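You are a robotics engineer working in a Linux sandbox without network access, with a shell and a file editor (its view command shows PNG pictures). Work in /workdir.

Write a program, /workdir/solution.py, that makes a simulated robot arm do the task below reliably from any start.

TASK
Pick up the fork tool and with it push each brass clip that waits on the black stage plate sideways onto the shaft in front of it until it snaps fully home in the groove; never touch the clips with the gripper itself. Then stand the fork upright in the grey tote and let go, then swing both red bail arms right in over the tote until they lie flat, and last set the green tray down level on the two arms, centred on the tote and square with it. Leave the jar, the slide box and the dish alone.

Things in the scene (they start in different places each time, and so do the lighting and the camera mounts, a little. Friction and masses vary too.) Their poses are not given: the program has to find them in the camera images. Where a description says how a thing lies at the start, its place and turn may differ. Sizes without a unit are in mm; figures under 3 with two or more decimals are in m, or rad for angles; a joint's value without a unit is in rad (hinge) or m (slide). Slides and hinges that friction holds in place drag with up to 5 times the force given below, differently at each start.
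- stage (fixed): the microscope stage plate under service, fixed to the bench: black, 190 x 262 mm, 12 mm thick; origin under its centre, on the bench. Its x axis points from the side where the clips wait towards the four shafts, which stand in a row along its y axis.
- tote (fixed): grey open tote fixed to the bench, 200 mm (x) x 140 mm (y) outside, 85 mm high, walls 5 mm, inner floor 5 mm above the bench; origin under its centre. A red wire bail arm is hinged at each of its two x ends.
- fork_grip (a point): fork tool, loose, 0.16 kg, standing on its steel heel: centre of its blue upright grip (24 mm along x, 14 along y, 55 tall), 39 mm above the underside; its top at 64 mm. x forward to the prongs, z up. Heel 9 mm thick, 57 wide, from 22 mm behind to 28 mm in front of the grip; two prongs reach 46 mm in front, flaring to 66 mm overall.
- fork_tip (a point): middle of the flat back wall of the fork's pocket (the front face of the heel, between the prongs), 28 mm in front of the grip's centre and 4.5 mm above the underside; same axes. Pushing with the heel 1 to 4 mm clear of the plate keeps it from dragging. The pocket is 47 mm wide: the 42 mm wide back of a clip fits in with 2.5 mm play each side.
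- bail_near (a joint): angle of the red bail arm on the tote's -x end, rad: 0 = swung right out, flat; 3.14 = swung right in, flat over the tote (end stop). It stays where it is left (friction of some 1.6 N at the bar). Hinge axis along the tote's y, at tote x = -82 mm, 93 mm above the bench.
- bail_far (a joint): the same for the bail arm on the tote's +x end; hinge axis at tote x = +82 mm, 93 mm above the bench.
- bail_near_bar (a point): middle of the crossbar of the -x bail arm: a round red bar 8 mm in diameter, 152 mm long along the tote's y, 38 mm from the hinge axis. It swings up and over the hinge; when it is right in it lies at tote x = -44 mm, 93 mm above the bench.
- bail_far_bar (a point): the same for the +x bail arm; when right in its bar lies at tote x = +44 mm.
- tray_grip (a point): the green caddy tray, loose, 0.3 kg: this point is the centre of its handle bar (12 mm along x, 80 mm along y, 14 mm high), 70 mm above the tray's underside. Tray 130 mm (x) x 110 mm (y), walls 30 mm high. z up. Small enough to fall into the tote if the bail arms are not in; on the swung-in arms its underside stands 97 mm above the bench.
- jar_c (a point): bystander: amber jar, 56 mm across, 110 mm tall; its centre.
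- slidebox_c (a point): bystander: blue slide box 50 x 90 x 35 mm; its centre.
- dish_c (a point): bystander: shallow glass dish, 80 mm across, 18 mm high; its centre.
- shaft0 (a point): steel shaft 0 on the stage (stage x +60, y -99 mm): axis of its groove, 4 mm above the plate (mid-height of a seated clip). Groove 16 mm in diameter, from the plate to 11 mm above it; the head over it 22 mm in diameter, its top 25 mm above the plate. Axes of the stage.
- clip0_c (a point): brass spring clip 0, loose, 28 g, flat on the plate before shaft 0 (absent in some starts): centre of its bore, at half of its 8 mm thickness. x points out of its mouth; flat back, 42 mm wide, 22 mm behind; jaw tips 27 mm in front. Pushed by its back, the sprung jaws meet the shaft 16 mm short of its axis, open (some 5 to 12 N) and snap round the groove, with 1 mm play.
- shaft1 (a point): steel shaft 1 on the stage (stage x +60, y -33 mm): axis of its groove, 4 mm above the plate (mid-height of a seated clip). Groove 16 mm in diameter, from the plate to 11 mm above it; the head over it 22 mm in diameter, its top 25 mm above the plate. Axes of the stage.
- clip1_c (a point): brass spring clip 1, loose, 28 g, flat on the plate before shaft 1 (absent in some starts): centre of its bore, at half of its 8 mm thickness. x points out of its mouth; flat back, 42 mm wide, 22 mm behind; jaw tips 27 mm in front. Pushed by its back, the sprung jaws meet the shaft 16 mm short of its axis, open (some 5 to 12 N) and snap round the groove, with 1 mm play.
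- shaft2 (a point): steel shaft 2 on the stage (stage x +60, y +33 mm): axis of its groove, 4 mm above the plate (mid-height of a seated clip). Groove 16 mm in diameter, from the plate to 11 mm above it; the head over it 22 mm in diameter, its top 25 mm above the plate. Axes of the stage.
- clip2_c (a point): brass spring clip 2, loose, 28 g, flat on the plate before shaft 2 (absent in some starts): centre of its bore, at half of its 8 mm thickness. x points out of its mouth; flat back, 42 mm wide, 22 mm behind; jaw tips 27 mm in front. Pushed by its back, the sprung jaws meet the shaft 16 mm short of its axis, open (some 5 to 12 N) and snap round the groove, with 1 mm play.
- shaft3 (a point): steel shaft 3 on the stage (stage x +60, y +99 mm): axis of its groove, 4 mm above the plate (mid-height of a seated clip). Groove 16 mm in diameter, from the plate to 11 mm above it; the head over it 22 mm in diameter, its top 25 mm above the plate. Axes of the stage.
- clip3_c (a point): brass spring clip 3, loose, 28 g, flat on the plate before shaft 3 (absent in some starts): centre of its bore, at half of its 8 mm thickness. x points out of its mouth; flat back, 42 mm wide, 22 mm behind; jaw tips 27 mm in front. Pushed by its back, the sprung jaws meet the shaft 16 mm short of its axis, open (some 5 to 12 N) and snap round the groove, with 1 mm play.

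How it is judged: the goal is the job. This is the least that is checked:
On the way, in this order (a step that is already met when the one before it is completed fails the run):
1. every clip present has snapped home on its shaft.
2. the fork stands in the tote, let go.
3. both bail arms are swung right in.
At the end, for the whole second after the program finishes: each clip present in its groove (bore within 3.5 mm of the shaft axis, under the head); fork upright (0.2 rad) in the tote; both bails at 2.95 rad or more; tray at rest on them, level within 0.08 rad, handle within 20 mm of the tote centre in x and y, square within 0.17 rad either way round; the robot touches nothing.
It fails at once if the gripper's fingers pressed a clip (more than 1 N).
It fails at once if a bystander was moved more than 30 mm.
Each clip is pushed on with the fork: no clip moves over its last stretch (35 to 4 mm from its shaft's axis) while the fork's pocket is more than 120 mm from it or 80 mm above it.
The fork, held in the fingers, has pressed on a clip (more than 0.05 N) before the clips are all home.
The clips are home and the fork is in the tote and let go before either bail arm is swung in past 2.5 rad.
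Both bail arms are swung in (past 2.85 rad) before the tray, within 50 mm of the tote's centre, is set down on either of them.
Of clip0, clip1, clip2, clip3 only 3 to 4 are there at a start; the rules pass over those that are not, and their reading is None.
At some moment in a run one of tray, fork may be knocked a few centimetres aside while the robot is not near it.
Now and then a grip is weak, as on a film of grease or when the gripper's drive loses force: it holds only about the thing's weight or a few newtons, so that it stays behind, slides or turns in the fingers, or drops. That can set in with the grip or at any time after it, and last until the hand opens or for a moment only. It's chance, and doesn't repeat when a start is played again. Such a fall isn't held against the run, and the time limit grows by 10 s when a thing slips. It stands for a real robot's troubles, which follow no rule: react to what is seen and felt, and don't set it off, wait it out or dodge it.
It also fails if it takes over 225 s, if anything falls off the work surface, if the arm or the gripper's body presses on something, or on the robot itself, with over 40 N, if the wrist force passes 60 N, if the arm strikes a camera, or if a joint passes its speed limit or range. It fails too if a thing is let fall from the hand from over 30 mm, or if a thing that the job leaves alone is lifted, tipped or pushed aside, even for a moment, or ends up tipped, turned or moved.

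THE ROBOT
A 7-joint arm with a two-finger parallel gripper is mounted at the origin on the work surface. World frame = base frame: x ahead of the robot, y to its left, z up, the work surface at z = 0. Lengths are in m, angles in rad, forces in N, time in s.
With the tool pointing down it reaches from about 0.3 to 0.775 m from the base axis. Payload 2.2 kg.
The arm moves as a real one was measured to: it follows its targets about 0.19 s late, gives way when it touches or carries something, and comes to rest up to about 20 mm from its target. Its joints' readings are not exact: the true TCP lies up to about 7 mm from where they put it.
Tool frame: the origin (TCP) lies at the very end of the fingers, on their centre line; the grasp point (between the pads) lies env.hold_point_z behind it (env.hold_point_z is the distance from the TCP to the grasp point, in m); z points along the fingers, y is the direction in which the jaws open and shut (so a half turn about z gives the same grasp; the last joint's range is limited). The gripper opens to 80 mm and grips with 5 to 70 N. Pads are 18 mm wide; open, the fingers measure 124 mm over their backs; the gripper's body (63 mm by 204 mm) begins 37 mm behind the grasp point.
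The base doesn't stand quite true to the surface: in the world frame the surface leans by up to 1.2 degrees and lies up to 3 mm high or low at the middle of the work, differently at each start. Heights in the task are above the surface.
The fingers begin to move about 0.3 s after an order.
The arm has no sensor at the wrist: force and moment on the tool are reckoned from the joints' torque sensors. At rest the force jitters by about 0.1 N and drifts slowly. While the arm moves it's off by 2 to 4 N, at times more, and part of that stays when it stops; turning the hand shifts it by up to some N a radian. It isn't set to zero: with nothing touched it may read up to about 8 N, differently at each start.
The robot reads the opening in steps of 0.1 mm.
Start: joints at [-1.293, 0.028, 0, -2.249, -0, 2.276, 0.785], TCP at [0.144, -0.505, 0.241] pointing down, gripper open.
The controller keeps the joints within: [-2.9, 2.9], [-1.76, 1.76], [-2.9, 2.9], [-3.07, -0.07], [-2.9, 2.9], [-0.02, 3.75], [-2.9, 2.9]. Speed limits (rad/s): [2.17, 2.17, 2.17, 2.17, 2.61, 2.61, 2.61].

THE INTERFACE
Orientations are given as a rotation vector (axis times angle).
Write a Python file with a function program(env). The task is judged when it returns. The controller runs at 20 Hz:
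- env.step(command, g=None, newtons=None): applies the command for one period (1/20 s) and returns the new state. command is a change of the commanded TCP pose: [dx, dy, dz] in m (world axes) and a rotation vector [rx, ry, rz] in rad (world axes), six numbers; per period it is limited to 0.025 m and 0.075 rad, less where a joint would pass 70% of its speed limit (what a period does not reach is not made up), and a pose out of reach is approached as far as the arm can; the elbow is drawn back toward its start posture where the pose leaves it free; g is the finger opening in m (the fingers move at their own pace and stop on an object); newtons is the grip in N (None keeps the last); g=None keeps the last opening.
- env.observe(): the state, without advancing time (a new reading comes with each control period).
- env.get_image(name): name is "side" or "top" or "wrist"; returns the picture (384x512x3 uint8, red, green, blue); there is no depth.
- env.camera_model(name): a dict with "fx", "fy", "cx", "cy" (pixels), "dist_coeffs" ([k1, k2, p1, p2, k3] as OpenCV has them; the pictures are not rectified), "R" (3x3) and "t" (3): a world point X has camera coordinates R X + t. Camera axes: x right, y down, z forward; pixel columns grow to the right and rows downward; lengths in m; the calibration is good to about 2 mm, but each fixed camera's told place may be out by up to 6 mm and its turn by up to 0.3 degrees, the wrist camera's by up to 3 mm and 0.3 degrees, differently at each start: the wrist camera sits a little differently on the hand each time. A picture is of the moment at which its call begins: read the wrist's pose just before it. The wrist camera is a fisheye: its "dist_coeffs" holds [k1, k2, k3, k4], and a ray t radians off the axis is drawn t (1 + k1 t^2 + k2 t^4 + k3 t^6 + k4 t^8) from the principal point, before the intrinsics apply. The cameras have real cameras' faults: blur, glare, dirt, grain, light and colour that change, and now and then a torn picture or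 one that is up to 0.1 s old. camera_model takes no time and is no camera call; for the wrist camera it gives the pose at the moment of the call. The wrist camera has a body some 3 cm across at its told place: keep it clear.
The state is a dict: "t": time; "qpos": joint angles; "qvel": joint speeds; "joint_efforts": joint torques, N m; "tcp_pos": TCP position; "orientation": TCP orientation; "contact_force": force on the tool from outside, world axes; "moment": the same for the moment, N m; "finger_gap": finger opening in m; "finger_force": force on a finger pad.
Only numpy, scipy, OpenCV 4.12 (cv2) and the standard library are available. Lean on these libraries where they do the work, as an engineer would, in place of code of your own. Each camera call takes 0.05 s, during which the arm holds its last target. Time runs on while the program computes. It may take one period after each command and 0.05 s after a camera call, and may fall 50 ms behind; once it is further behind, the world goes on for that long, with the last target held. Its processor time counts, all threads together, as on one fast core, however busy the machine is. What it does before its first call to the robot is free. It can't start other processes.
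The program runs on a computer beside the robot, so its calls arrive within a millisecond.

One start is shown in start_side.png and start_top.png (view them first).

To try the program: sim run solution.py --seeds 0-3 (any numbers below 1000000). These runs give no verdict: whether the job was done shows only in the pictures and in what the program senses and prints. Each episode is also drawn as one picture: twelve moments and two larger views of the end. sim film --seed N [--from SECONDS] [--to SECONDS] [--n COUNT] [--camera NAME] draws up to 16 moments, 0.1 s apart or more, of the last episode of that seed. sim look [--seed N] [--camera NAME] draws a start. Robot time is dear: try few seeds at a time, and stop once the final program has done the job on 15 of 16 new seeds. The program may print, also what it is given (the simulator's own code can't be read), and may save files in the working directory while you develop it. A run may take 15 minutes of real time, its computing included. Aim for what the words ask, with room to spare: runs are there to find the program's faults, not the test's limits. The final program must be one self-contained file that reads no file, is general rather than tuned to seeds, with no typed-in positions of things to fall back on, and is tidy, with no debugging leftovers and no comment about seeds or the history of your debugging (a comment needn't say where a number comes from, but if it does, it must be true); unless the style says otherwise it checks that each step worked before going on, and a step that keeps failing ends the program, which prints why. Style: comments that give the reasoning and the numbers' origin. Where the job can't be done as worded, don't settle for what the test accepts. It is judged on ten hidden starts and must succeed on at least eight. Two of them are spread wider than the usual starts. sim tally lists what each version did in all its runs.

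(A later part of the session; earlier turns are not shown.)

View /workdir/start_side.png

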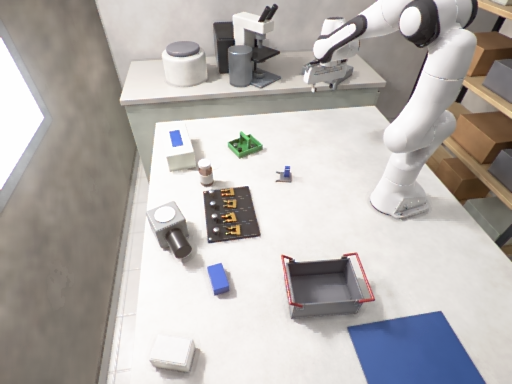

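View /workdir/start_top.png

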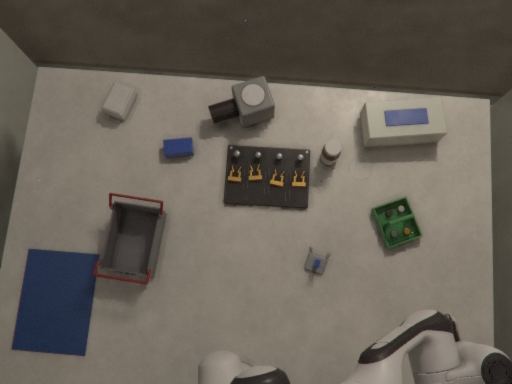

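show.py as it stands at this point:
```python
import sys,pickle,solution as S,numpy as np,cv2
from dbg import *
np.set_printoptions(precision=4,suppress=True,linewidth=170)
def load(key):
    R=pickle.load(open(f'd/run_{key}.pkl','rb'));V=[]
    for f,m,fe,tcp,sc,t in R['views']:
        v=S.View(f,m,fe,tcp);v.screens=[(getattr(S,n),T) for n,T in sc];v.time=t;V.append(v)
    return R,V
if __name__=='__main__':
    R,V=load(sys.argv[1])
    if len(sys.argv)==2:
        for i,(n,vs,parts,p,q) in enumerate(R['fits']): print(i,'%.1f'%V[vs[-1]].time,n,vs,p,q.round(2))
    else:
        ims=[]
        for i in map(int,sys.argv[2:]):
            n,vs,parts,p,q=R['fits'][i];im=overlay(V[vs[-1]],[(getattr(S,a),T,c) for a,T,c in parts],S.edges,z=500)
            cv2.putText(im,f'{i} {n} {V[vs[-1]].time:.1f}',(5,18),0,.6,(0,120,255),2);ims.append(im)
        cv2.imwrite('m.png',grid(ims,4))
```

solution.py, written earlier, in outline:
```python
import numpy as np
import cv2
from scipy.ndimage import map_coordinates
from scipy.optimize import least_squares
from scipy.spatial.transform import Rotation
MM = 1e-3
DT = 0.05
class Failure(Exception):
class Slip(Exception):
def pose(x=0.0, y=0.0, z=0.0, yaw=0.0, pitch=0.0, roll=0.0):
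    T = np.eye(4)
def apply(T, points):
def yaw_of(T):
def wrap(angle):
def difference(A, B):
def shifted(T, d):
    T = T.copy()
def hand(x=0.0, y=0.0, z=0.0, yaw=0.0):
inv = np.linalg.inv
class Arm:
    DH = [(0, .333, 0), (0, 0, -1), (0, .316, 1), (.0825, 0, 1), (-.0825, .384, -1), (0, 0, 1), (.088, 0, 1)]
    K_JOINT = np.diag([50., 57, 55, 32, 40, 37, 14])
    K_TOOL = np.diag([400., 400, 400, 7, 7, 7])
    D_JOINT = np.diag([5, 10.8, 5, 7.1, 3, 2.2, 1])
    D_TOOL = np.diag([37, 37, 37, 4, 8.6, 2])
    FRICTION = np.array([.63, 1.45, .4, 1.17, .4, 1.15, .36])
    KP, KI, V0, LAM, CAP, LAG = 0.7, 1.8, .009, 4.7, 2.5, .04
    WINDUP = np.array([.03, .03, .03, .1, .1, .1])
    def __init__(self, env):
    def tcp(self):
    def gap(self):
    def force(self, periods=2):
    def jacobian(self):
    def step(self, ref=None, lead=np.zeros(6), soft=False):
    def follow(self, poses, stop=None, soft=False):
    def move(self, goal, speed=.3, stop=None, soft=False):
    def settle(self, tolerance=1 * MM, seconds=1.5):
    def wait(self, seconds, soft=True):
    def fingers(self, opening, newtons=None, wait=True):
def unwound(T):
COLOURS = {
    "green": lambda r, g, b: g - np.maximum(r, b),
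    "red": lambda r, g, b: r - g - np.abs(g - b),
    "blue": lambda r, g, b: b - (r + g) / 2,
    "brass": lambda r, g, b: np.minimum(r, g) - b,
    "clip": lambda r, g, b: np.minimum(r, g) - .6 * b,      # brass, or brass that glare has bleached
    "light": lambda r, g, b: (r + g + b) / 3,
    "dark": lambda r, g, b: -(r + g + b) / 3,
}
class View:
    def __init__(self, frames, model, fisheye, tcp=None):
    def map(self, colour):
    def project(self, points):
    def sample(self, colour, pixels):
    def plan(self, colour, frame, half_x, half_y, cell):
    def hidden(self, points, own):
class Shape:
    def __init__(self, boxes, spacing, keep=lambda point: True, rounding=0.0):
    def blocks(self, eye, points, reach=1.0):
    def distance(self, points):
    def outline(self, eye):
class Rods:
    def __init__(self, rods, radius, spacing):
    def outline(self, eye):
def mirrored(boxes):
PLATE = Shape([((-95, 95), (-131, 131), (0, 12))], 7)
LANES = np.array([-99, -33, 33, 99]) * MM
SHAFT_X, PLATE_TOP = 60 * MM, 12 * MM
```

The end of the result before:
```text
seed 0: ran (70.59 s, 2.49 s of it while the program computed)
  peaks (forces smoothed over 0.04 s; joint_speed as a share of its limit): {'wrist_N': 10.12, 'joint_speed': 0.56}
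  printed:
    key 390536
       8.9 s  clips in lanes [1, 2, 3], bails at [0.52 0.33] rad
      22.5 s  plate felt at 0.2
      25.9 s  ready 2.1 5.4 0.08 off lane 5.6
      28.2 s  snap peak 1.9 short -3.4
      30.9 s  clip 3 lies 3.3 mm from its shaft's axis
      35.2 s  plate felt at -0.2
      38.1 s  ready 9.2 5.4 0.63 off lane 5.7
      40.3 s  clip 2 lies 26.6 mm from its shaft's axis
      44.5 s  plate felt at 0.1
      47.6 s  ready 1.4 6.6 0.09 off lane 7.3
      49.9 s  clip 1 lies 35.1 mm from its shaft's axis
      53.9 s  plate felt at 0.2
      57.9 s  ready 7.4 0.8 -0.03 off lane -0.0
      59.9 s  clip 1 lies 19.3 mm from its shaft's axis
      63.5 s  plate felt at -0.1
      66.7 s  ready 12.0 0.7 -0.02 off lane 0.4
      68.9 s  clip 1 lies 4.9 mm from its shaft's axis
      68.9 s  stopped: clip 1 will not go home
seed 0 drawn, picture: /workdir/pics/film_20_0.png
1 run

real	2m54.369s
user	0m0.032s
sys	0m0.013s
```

```bash
cd /workdir; python3 show.py 390536 | grep -E "clip|stage"; cat > raw.py <<'E'
from show import *
R,V=load(sys.argv[1]);t0,t1=map(float,sys.argv[2:4])
ims=[]
for v in V:
    if v.fisheye and t0<=v.time<=t1:
        im=np.clip(v.image/np.percentile(v.image,97)*255,0,255).astype(np.uint8)[...,::-1]
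        x,y,w,h=(200,150,200,140) if len(sys.argv)<5 else (100,60,320,224)
        im=cv2.resize(im[y:y+h,x:x+w],(500,350),interpolation=cv2.INTER_CUBIC);cv2.putText(im,'%.1f'%v.time,(5,18),0,.6,(0,120,255),2);ims.append(im)
cv2.imwrite('m.png',grid(ims[:20],4))
E
python3 raw.py 390536 14 70
```

View /workdir/m.png

```text
3 8.8 measure_stage [3] [-0.0082 -0.005  -0.0011 -0.0063  0.0071 -0.0039] [0.99]
4 8.8 measure_clip [3] [ 0.043  -0.1223  0.925 ] [0.09]
5 8.8 measure_clip [3] [-0.0023 -0.0271 -0.2205] [1.]
6 8.8 measure_clip [3] [ 0.0046  0.0286 -0.1431] [1.]
7 8.8 measure_clip [3] [ 0.0046  0.1011 -0.0262] [0.99]
18 21.1 measure_stage [8] [ 0.0021  0.0017  0.0017 -0.0003  0.      0.0009] [0.91]
19 21.1 measure_clip [8] [ 0.0066  0.1013 -0.0298] [0.93]
22 25.8 measure_stage [9] [ 0.0011 -0.0003 -0.0002  0.0038 -0.0005  0.0012] [0.97]
23 25.8 measure_clip [9] [0.0261 0.1046 0.0809] [0.95]
26 30.9 measure_stage [10] [-0.0003  0.0007  0.     -0.0013 -0.0001  0.0007] [0.92]
27 30.9 measure_clip [10] [0.0625 0.1011 0.0634] [0.8]
30 33.6 measure_stage [11] [-0.0011  0.0025 -0.0006  0.0007  0.      0.0005] [0.98]
31 33.6 measure_clip [11] [ 0.0062  0.0263 -0.1365] [0.98]
32 33.6 measure_clip [11] [0.0626 0.0997 0.0568] [0.79]
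35 38.1 measure_stage [12] [ 0.0004 -0.0004 -0.0001  0.0021  0.0002  0.0011] [0.97]
36 38.1 measure_clip [12] [0.0336 0.0387 0.6299] [0.97]
39 40.3 measure_stage [13] [-0.0002  0.0005  0.     -0.0005  0.0001  0.0001] [0.96]
40 40.3 measure_clip [13] [0.0341 0.039  0.6394] [0.98]
43 42.9 measure_stage [14] [-0.0008  0.0006 -0.0008 -0.0005  0.0009  0.0002] [1.]
44 42.9 measure_clip [14] [-0.0007 -0.0295 -0.2181] [0.96]
45 42.9 measure_clip [14] [0.0346 0.0393 0.6461] [0.96]
48 47.5 measure_stage [15] [ 0.     -0.0007 -0.      0.0013  0.0015 -0.0002] [0.99]
49 47.5 measure_clip [15] [ 0.0258 -0.0257  0.0894] [0.9]
52 49.8 measure_stage [16] [-0.0002  0.0007 -0.     -0.0005  0.0009  0.0006] [0.99]
53 49.8 measure_clip [16] [ 0.0258 -0.0251  0.0709] [0.94]
56 52.5 measure_stage [17] [ 0.0001 -0.0008  0.0002 -0.0005  0.0003 -0.0004] [1.]
57 52.5 measure_clip [17] [ 0.0253 -0.025   0.0726] [0.98]
58 52.5 measure_clip [17] [0.0339 0.0395 0.6432] [0.95]
61 57.8 measure_stage [18] [ 0.0001 -0.0001 -0.0001  0.0006  0.0012  0.0002] [0.96]
62 57.8 measure_clip [18] [ 0.0402 -0.033  -0.0296] [0.96]
65 59.8 measure_stage [19] [-0.0002  0.0002 -0.     -0.0004  0.     -0.0001] [0.99]
66 59.8 measure_clip [19] [ 0.0407 -0.0326 -0.0377] [0.94]
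69 61.8 measure_stage [20] [ 0.0001 -0.0003 -0.      0.0002  0.0003 -0.    ] [0.98]
70 61.8 measure_clip [20] [ 0.0404 -0.0329 -0.035 ] [0.97]
71 61.8 measure_clip [20] [0.0336 0.0396 0.6393] [0.97]
74 66.7 measure_stage [21] [ 0.0002 -0.0002 -0.     -0.      0.     -0.0003] [0.95]
75 66.7 measure_clip [21] [ 0.0547 -0.0326 -0.0198] [0.9]
78 68.8 measure_stage [22] [-0.0002  0.0003  0.      0.0002  0.0004  0.    ] [0.99]
79 68.8 measure_clip [22] [ 0.0551 -0.0328 -0.0126] [0.86]
```

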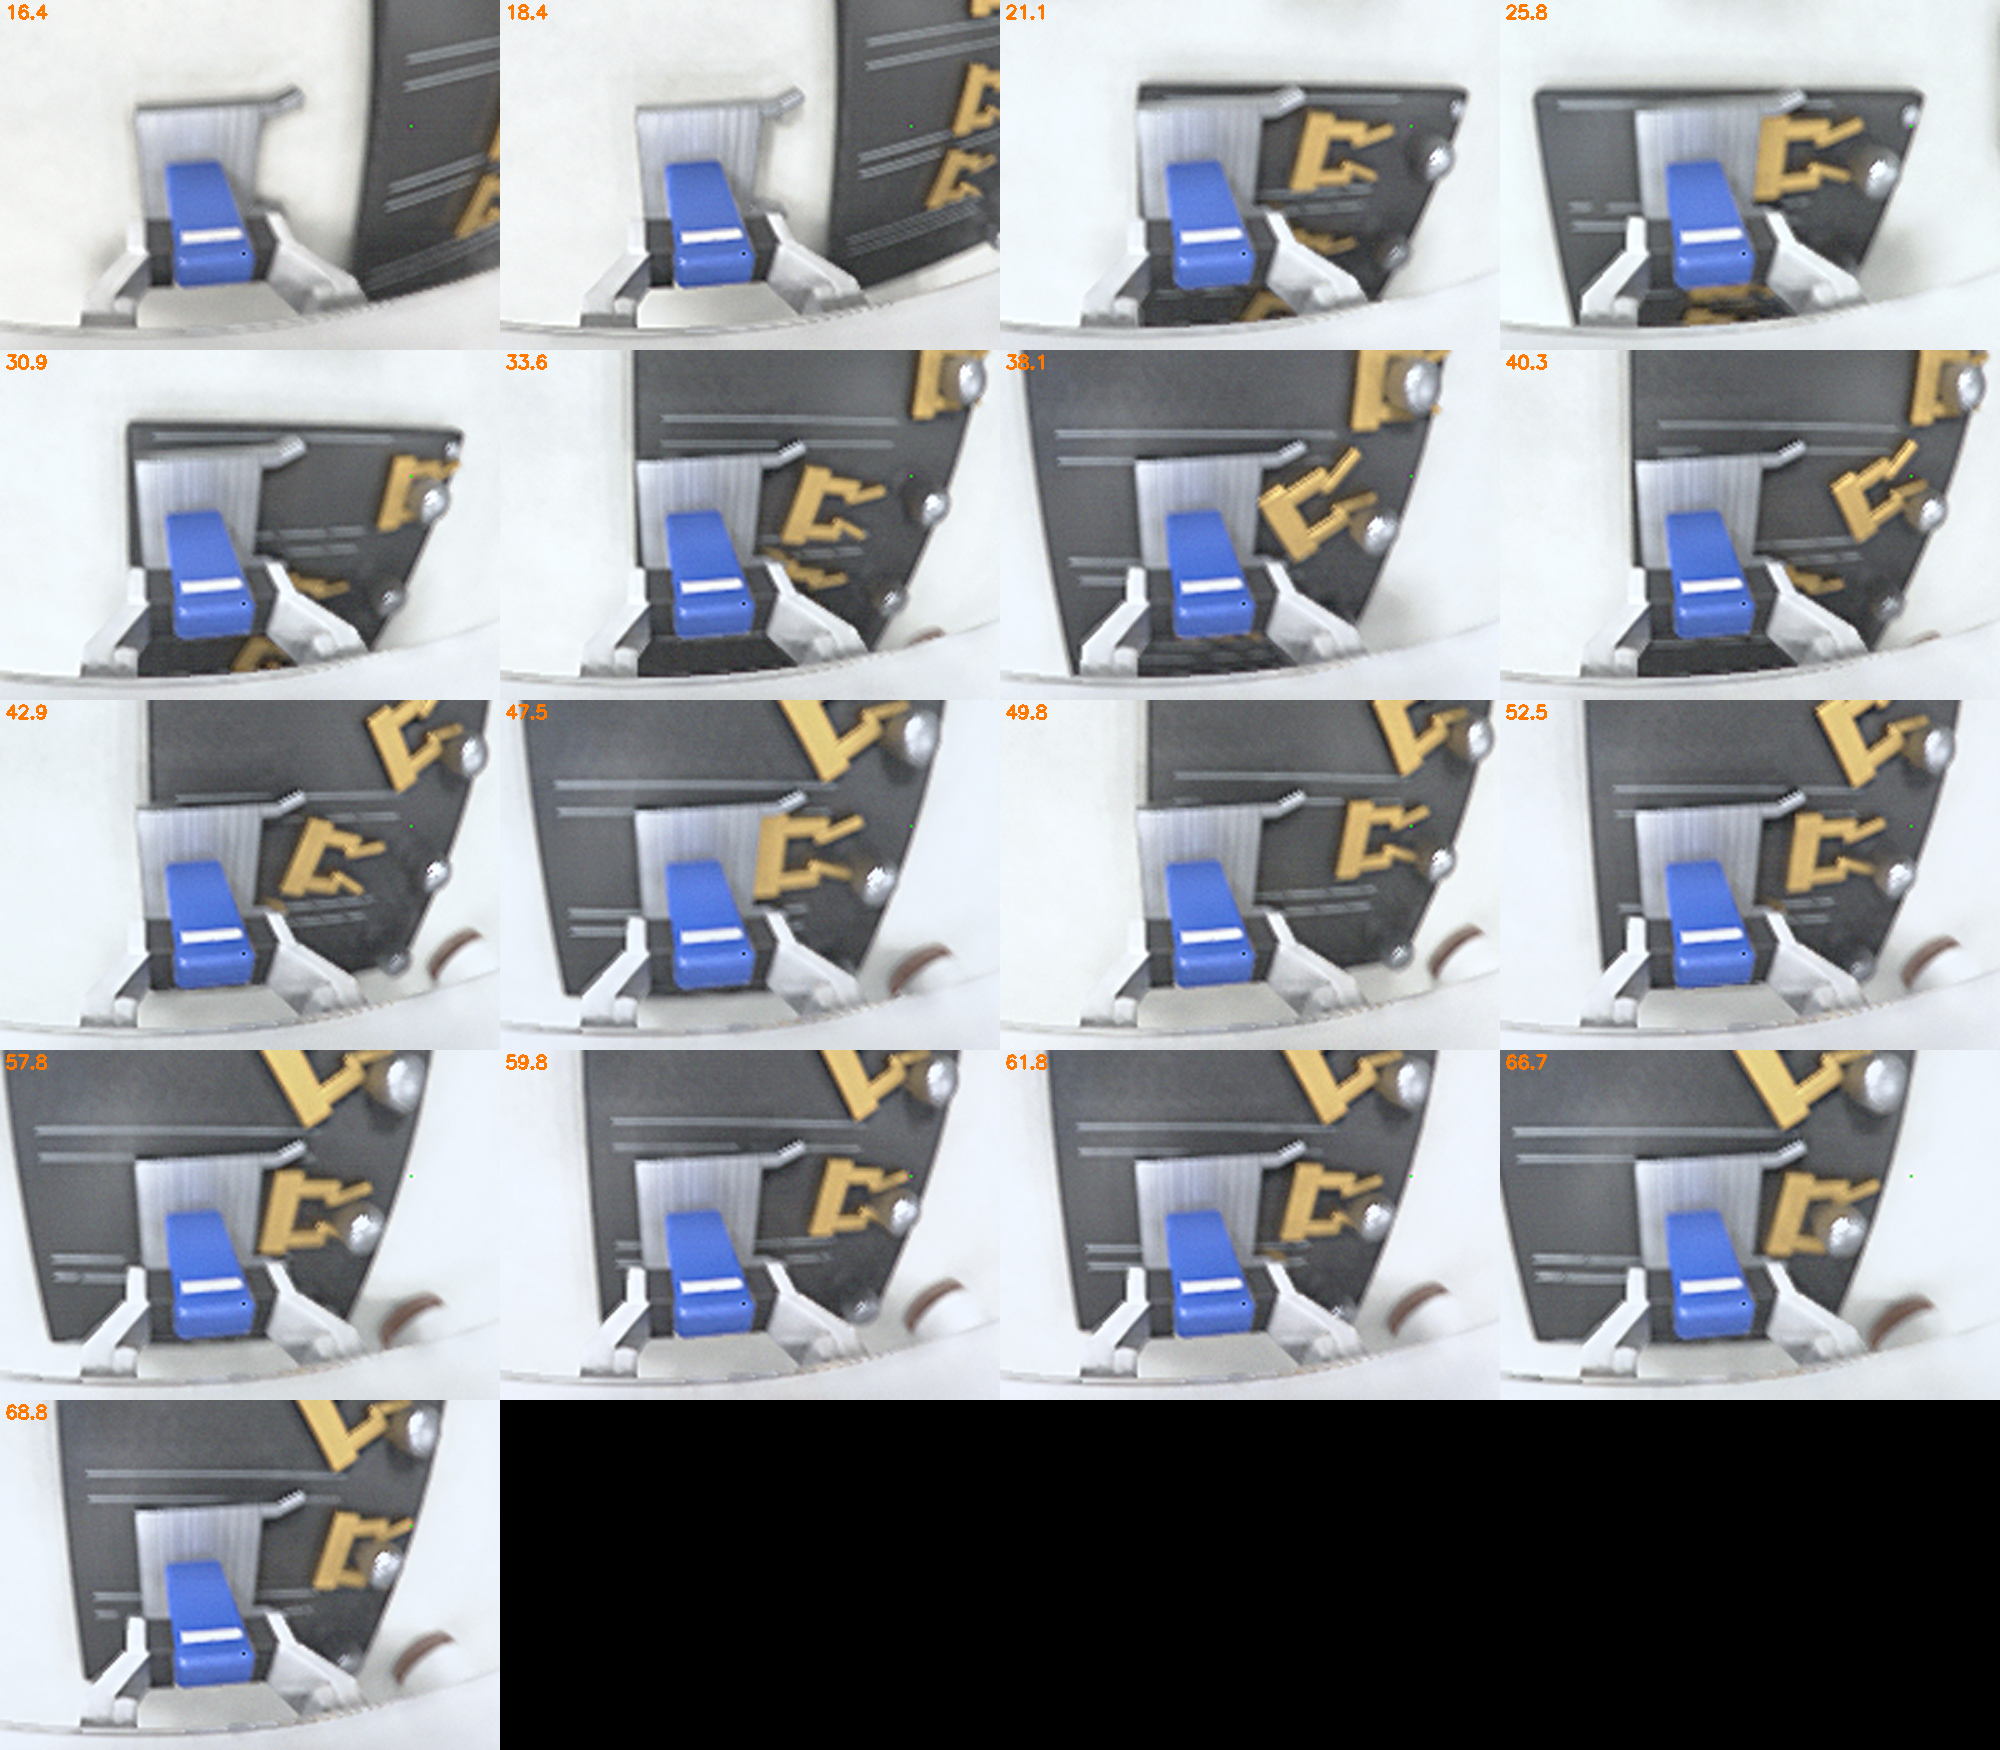

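```bash
cd /workdir; cp d/run_390536.pkl d/run_a.pkl; cat > t18.py <<'E'
from show import *
from solution import *
R,V=load('a')
for v in V:v.screens=[x for x in v.screens if x[0] not in (GRIP,HEEL)]
TOP=Shape([GRIP_BOX]+[(b[0],b[1],(8.8,9),*b[3:]) for b in FORK_BOXES[1:]],2.5,keep=lambda p: p[2] < 9.1 and max(abs(p[0]) - 5, abs(p[1])) > 8)
ims=[]
for k in (6,7,8,9,10,11,12,13,14,15,17,18):
    T=V[k].tcp@inv(hand(z=.043,yaw=np.pi/2))
    for c in ('light','any'):
      parts=lambda p:[(GRIP,T@pose(*p[:6]),'blue'),(TOP,T@pose(*p[:6])@pose(*p[6:]),c)]
      p,q=fit([V[k]],parts,np.zeros(8),[.002,.004,.006,.08,.005,.02,.001,.001],(5,3,2,2));print(k,c,p,q)
      if c=='light':ims.append(overlay(V[k],parts(p),edges,z=500))
T=[f for f in R['fits'] if f[1]==[4,5]][0][2][0][1]
for ks in ([4],[5],[4,5]):
  for sh,c in ((TOP,'light'),(TOP,'any'),(HEEL,'any')):
    parts=lambda p:[(GRIP,T@pose(*p[:6]),'blue'),(sh,T@pose(*p[:6])@pose(*p[6:]),c)]
    p,q=fit([V[k] for k in ks],parts,np.zeros(8),[.002,.002,.003,.15,.005,.005,.001,.001],(5,3,2,2));print(ks,c,p,q)
cv2.imwrite('m.png',grid(ims,4))
import solution
St={vs[-1]:parts[0][1] for n,vs,parts,p,q in R['fits'] if n=='measure_stage'}
R,V=load('a')
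for r in (0,2,4):
  solution.PLATE=Shape([((-95, 95), (-131, 131), (0, 12))], 7,rounding=r)
  for k,ls in ((3,(1,2,3)),(8,(3,)),(10,(3,)),(11,(2,3)),(14,(1,3))):
    s=measure_stage(V[k],St[k],False);s=measure_stage(V[k],s,False);print(r,k,s[:3,3],s[:2,2],[measure_clip(V[k],s,l)[0] for l in ls])
E
python3 t18.py
```

View /workdir/m.png

```text
6 light [-0.0011  0.001   0.0017  0.0609  0.0005 -0.0005 -0.0003  0.0017] [1.     0.4658]
6 any [-0.0015  0.0023  0.0038  0.057  -0.0012 -0.0128  0.0001  0.0002] [1.     0.8356]
7 light [-0.001   0.0006  0.0011  0.0691  0.0011  0.0065  0.0002  0.0019] [1.     0.6757]
7 any [-0.0014  0.0019  0.0029  0.0774 -0.0004 -0.0029 -0.0004  0.0007] [1.    0.726]
8 light [-0.001   0.0014  0.0022  0.0609 -0.0004  0.0095  0.0007  0.0015] [1.     0.5811]
8 any [-0.0017  0.0031  0.0046  0.0601 -0.001  -0.0027 -0.0005  0.001 ] [1.     0.7123]
9 light [-0.0014  0.0024  0.0034  0.056  -0.0011  0.0056 -0.0001  0.0014] [1.     0.5616]
9 any [-0.0014  0.0024  0.0034  0.0535 -0.0011  0.0055 -0.0001  0.0014] [1.     0.5479]
10 light [-0.0014  0.0023  0.0035  0.0646 -0.0012  0.0031  0.0001  0.0012] [1.     0.8356]
10 any [-0.0014  0.0023  0.0035  0.0641 -0.0012  0.0034  0.0001  0.0012] [1.     0.8356]
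11 light [-0.0012  0.0019  0.0026  0.0566 -0.0004  0.0072  0.0003  0.0016] [1.     0.9863]
11 any [-0.0012  0.0019  0.0027  0.0571 -0.0005  0.0073  0.0003  0.0016] [1.     0.9726]
12 light [-0.0014  0.0024  0.0034  0.0601 -0.0013  0.0026  0.0001  0.0013] [1.     0.9452]
12 any [-0.0014  0.0024  0.0034  0.0601 -0.0013  0.0026  0.0001  0.0013] [1.     0.9589]
13 light [-0.0013  0.0023  0.0033  0.0604 -0.001   0.0039  0.0001  0.0013] [1.     0.9726]
13 any [-0.0013  0.0023  0.0033  0.0604 -0.001   0.004   0.0001  0.0013] [1.     0.9726]
14 light [-0.0013  0.0022  0.0031  0.0598 -0.0014  0.0039  0.0002  0.0013] [1.    0.726]
14 any [-0.0014  0.0025  0.0035  0.0611 -0.0017  0.0025  0.      0.0011] [1.     0.9178]
15 light [-0.0015  0.0027  0.0035  0.0591 -0.0005  0.0079 -0.      0.0014] [1.     0.6986]
15 any [-0.0015  0.0027  0.0035  0.059  -0.0005  0.008  -0.      0.0014] [1.     0.6986]
17 light [-0.0014  0.0024  0.0032  0.0594 -0.0013  0.0036  0.0001  0.0012] [1.     0.9726]
17 any [-0.0014  0.0024  0.0032  0.0594 -0.0013  0.0036  0.0001  0.0012] [1.     0.9726]
18 light [-0.0015  0.0027  0.0036  0.0597 -0.0008  0.0057  0.0001  0.0013] [1.     0.9863]
18 any [-0.0015  0.0027  0.0035  0.0597 -0.0008  0.0057  0.0001  0.0013] [1.     0.9863]
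[4] light [-0.0017  0.0002 -0.0009  0.0757 -0.0012  0.0002  0.0003  0.0007] [1.     0.5424]
[4] any [-0.0012 -0.0005  0.0008  0.0319 -0.0035 -0.0014  0.0031 -0.0019] [0.9667 0.5254]
[4] any [-0.0012 -0.0005  0.0003  0.0297 -0.0036 -0.0015  0.0032 -0.0018] [0.9667 0.5714]
[5] light [ 0.0001 -0.0002 -0.0011  0.0707  0.0002  0.0013 -0.0004  0.0011] [1.     0.7961]
[5] any [ 0.0001  0.0003  0.0004  0.0731 -0.0017  0.0005  0.0013 -0.0002] [1.     0.7788]
[5] any [ 0.0004 -0.0005 -0.0006  0.0754 -0.0013 -0.0003  0.0012 -0.0015] [1.     0.7556]
[4, 5] light [-0.0003  0.0004  0.0001  0.0677  0.0001  0.0005 -0.0006  0.0009] [0.8333 0.6516]
[4, 5] any [ 0.0001 -0.     -0.0006  0.0455 -0.001  -0.0013  0.0016 -0.0004] [0.8333 0.5811]
[4, 5] any [ 0.0001 -0.0001 -0.0006  0.0497 -0.0013 -0.0017  0.002  -0.0022] [0.825  0.6324]
0 3 [ 0.6235 -0.1244 -0.0011] [0.0083 0.0036] [array([-0.0023, -0.0272, -0.2206]), array([ 0.0046,  0.0285, -0.1433]), array([ 0.0046,  0.1011, -0.0261])]
0 8 [ 0.6256 -0.1226  0.0008] [0.0077 0.001 ] [array([ 0.0066,  0.1013, -0.0293])]
0 10 [ 0.6265 -0.1224  0.0004] [ 0.0064 -0.0006] [array([0.0624, 0.1012, 0.0645])]
0 11 [ 0.6256 -0.12   -0.0003] [ 0.0064 -0.0006] [array([ 0.0062,  0.0263, -0.1366]), array([0.0626, 0.0997, 0.0567])]
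0 14 [ 0.6252 -0.1193 -0.0013] [ 0.0085 -0.002 ] [array([-0.0007, -0.0296, -0.2189]), array([0.0628, 0.0999, 0.0718])]
2 3 [ 0.6235 -0.1244  0.0004] [0.0083 0.0036] [array([-0.0022, -0.027 , -0.2209]), array([ 0.0046,  0.0284, -0.1429]), array([ 0.0047,  0.1005, -0.0264])]
2 8 [ 0.6253 -0.1215  0.002 ] [0.0073 0.0006] [array([ 0.0061,  0.101 , -0.0277])]
2 10 [ 0.6265 -0.1216  0.0013] [ 0.0063 -0.0013] [array([0.0614, 0.1009, 0.0655])]
2 11 [ 0.6257 -0.1199  0.0008] [ 0.0062 -0.0009] [array([ 0.0055,  0.0268, -0.1365]), array([0.0616, 0.0995, 0.0605])]
2 14 [ 0.625  -0.1191 -0.    ] [ 0.0089 -0.002 ] [array([-0.0014, -0.029 , -0.2169]), array([0.0617, 0.0995, 0.0757])]
4 3 [ 0.6235 -0.1243  0.0019] [0.0083 0.0036] [array([-0.0021, -0.0268, -0.2211]), array([ 0.0047,  0.0282, -0.142 ]), array([ 0.0047,  0.0998, -0.0276])]
4 8 [ 0.6255 -0.1207  0.0028] [0.0072 0.0007] [array([ 0.0054,  0.1007, -0.0271])]
4 10 [ 0.6265 -0.1208  0.0022] [ 0.006  -0.0008] [array([0.0606, 0.1005, 0.0666])]
4 11 [ 0.6255 -0.1198  0.0019] [ 0.0059 -0.0014] [array([ 0.005 ,  0.0274, -0.1363]), array([0.0605, 0.0995, 0.0644])]
4 14 [ 0.625  -0.1188  0.0008] [ 0.0072 -0.0023] [array([-0.0018, -0.0288, -0.2152]), array([0.0608, 0.0988, 0.0763])]
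```

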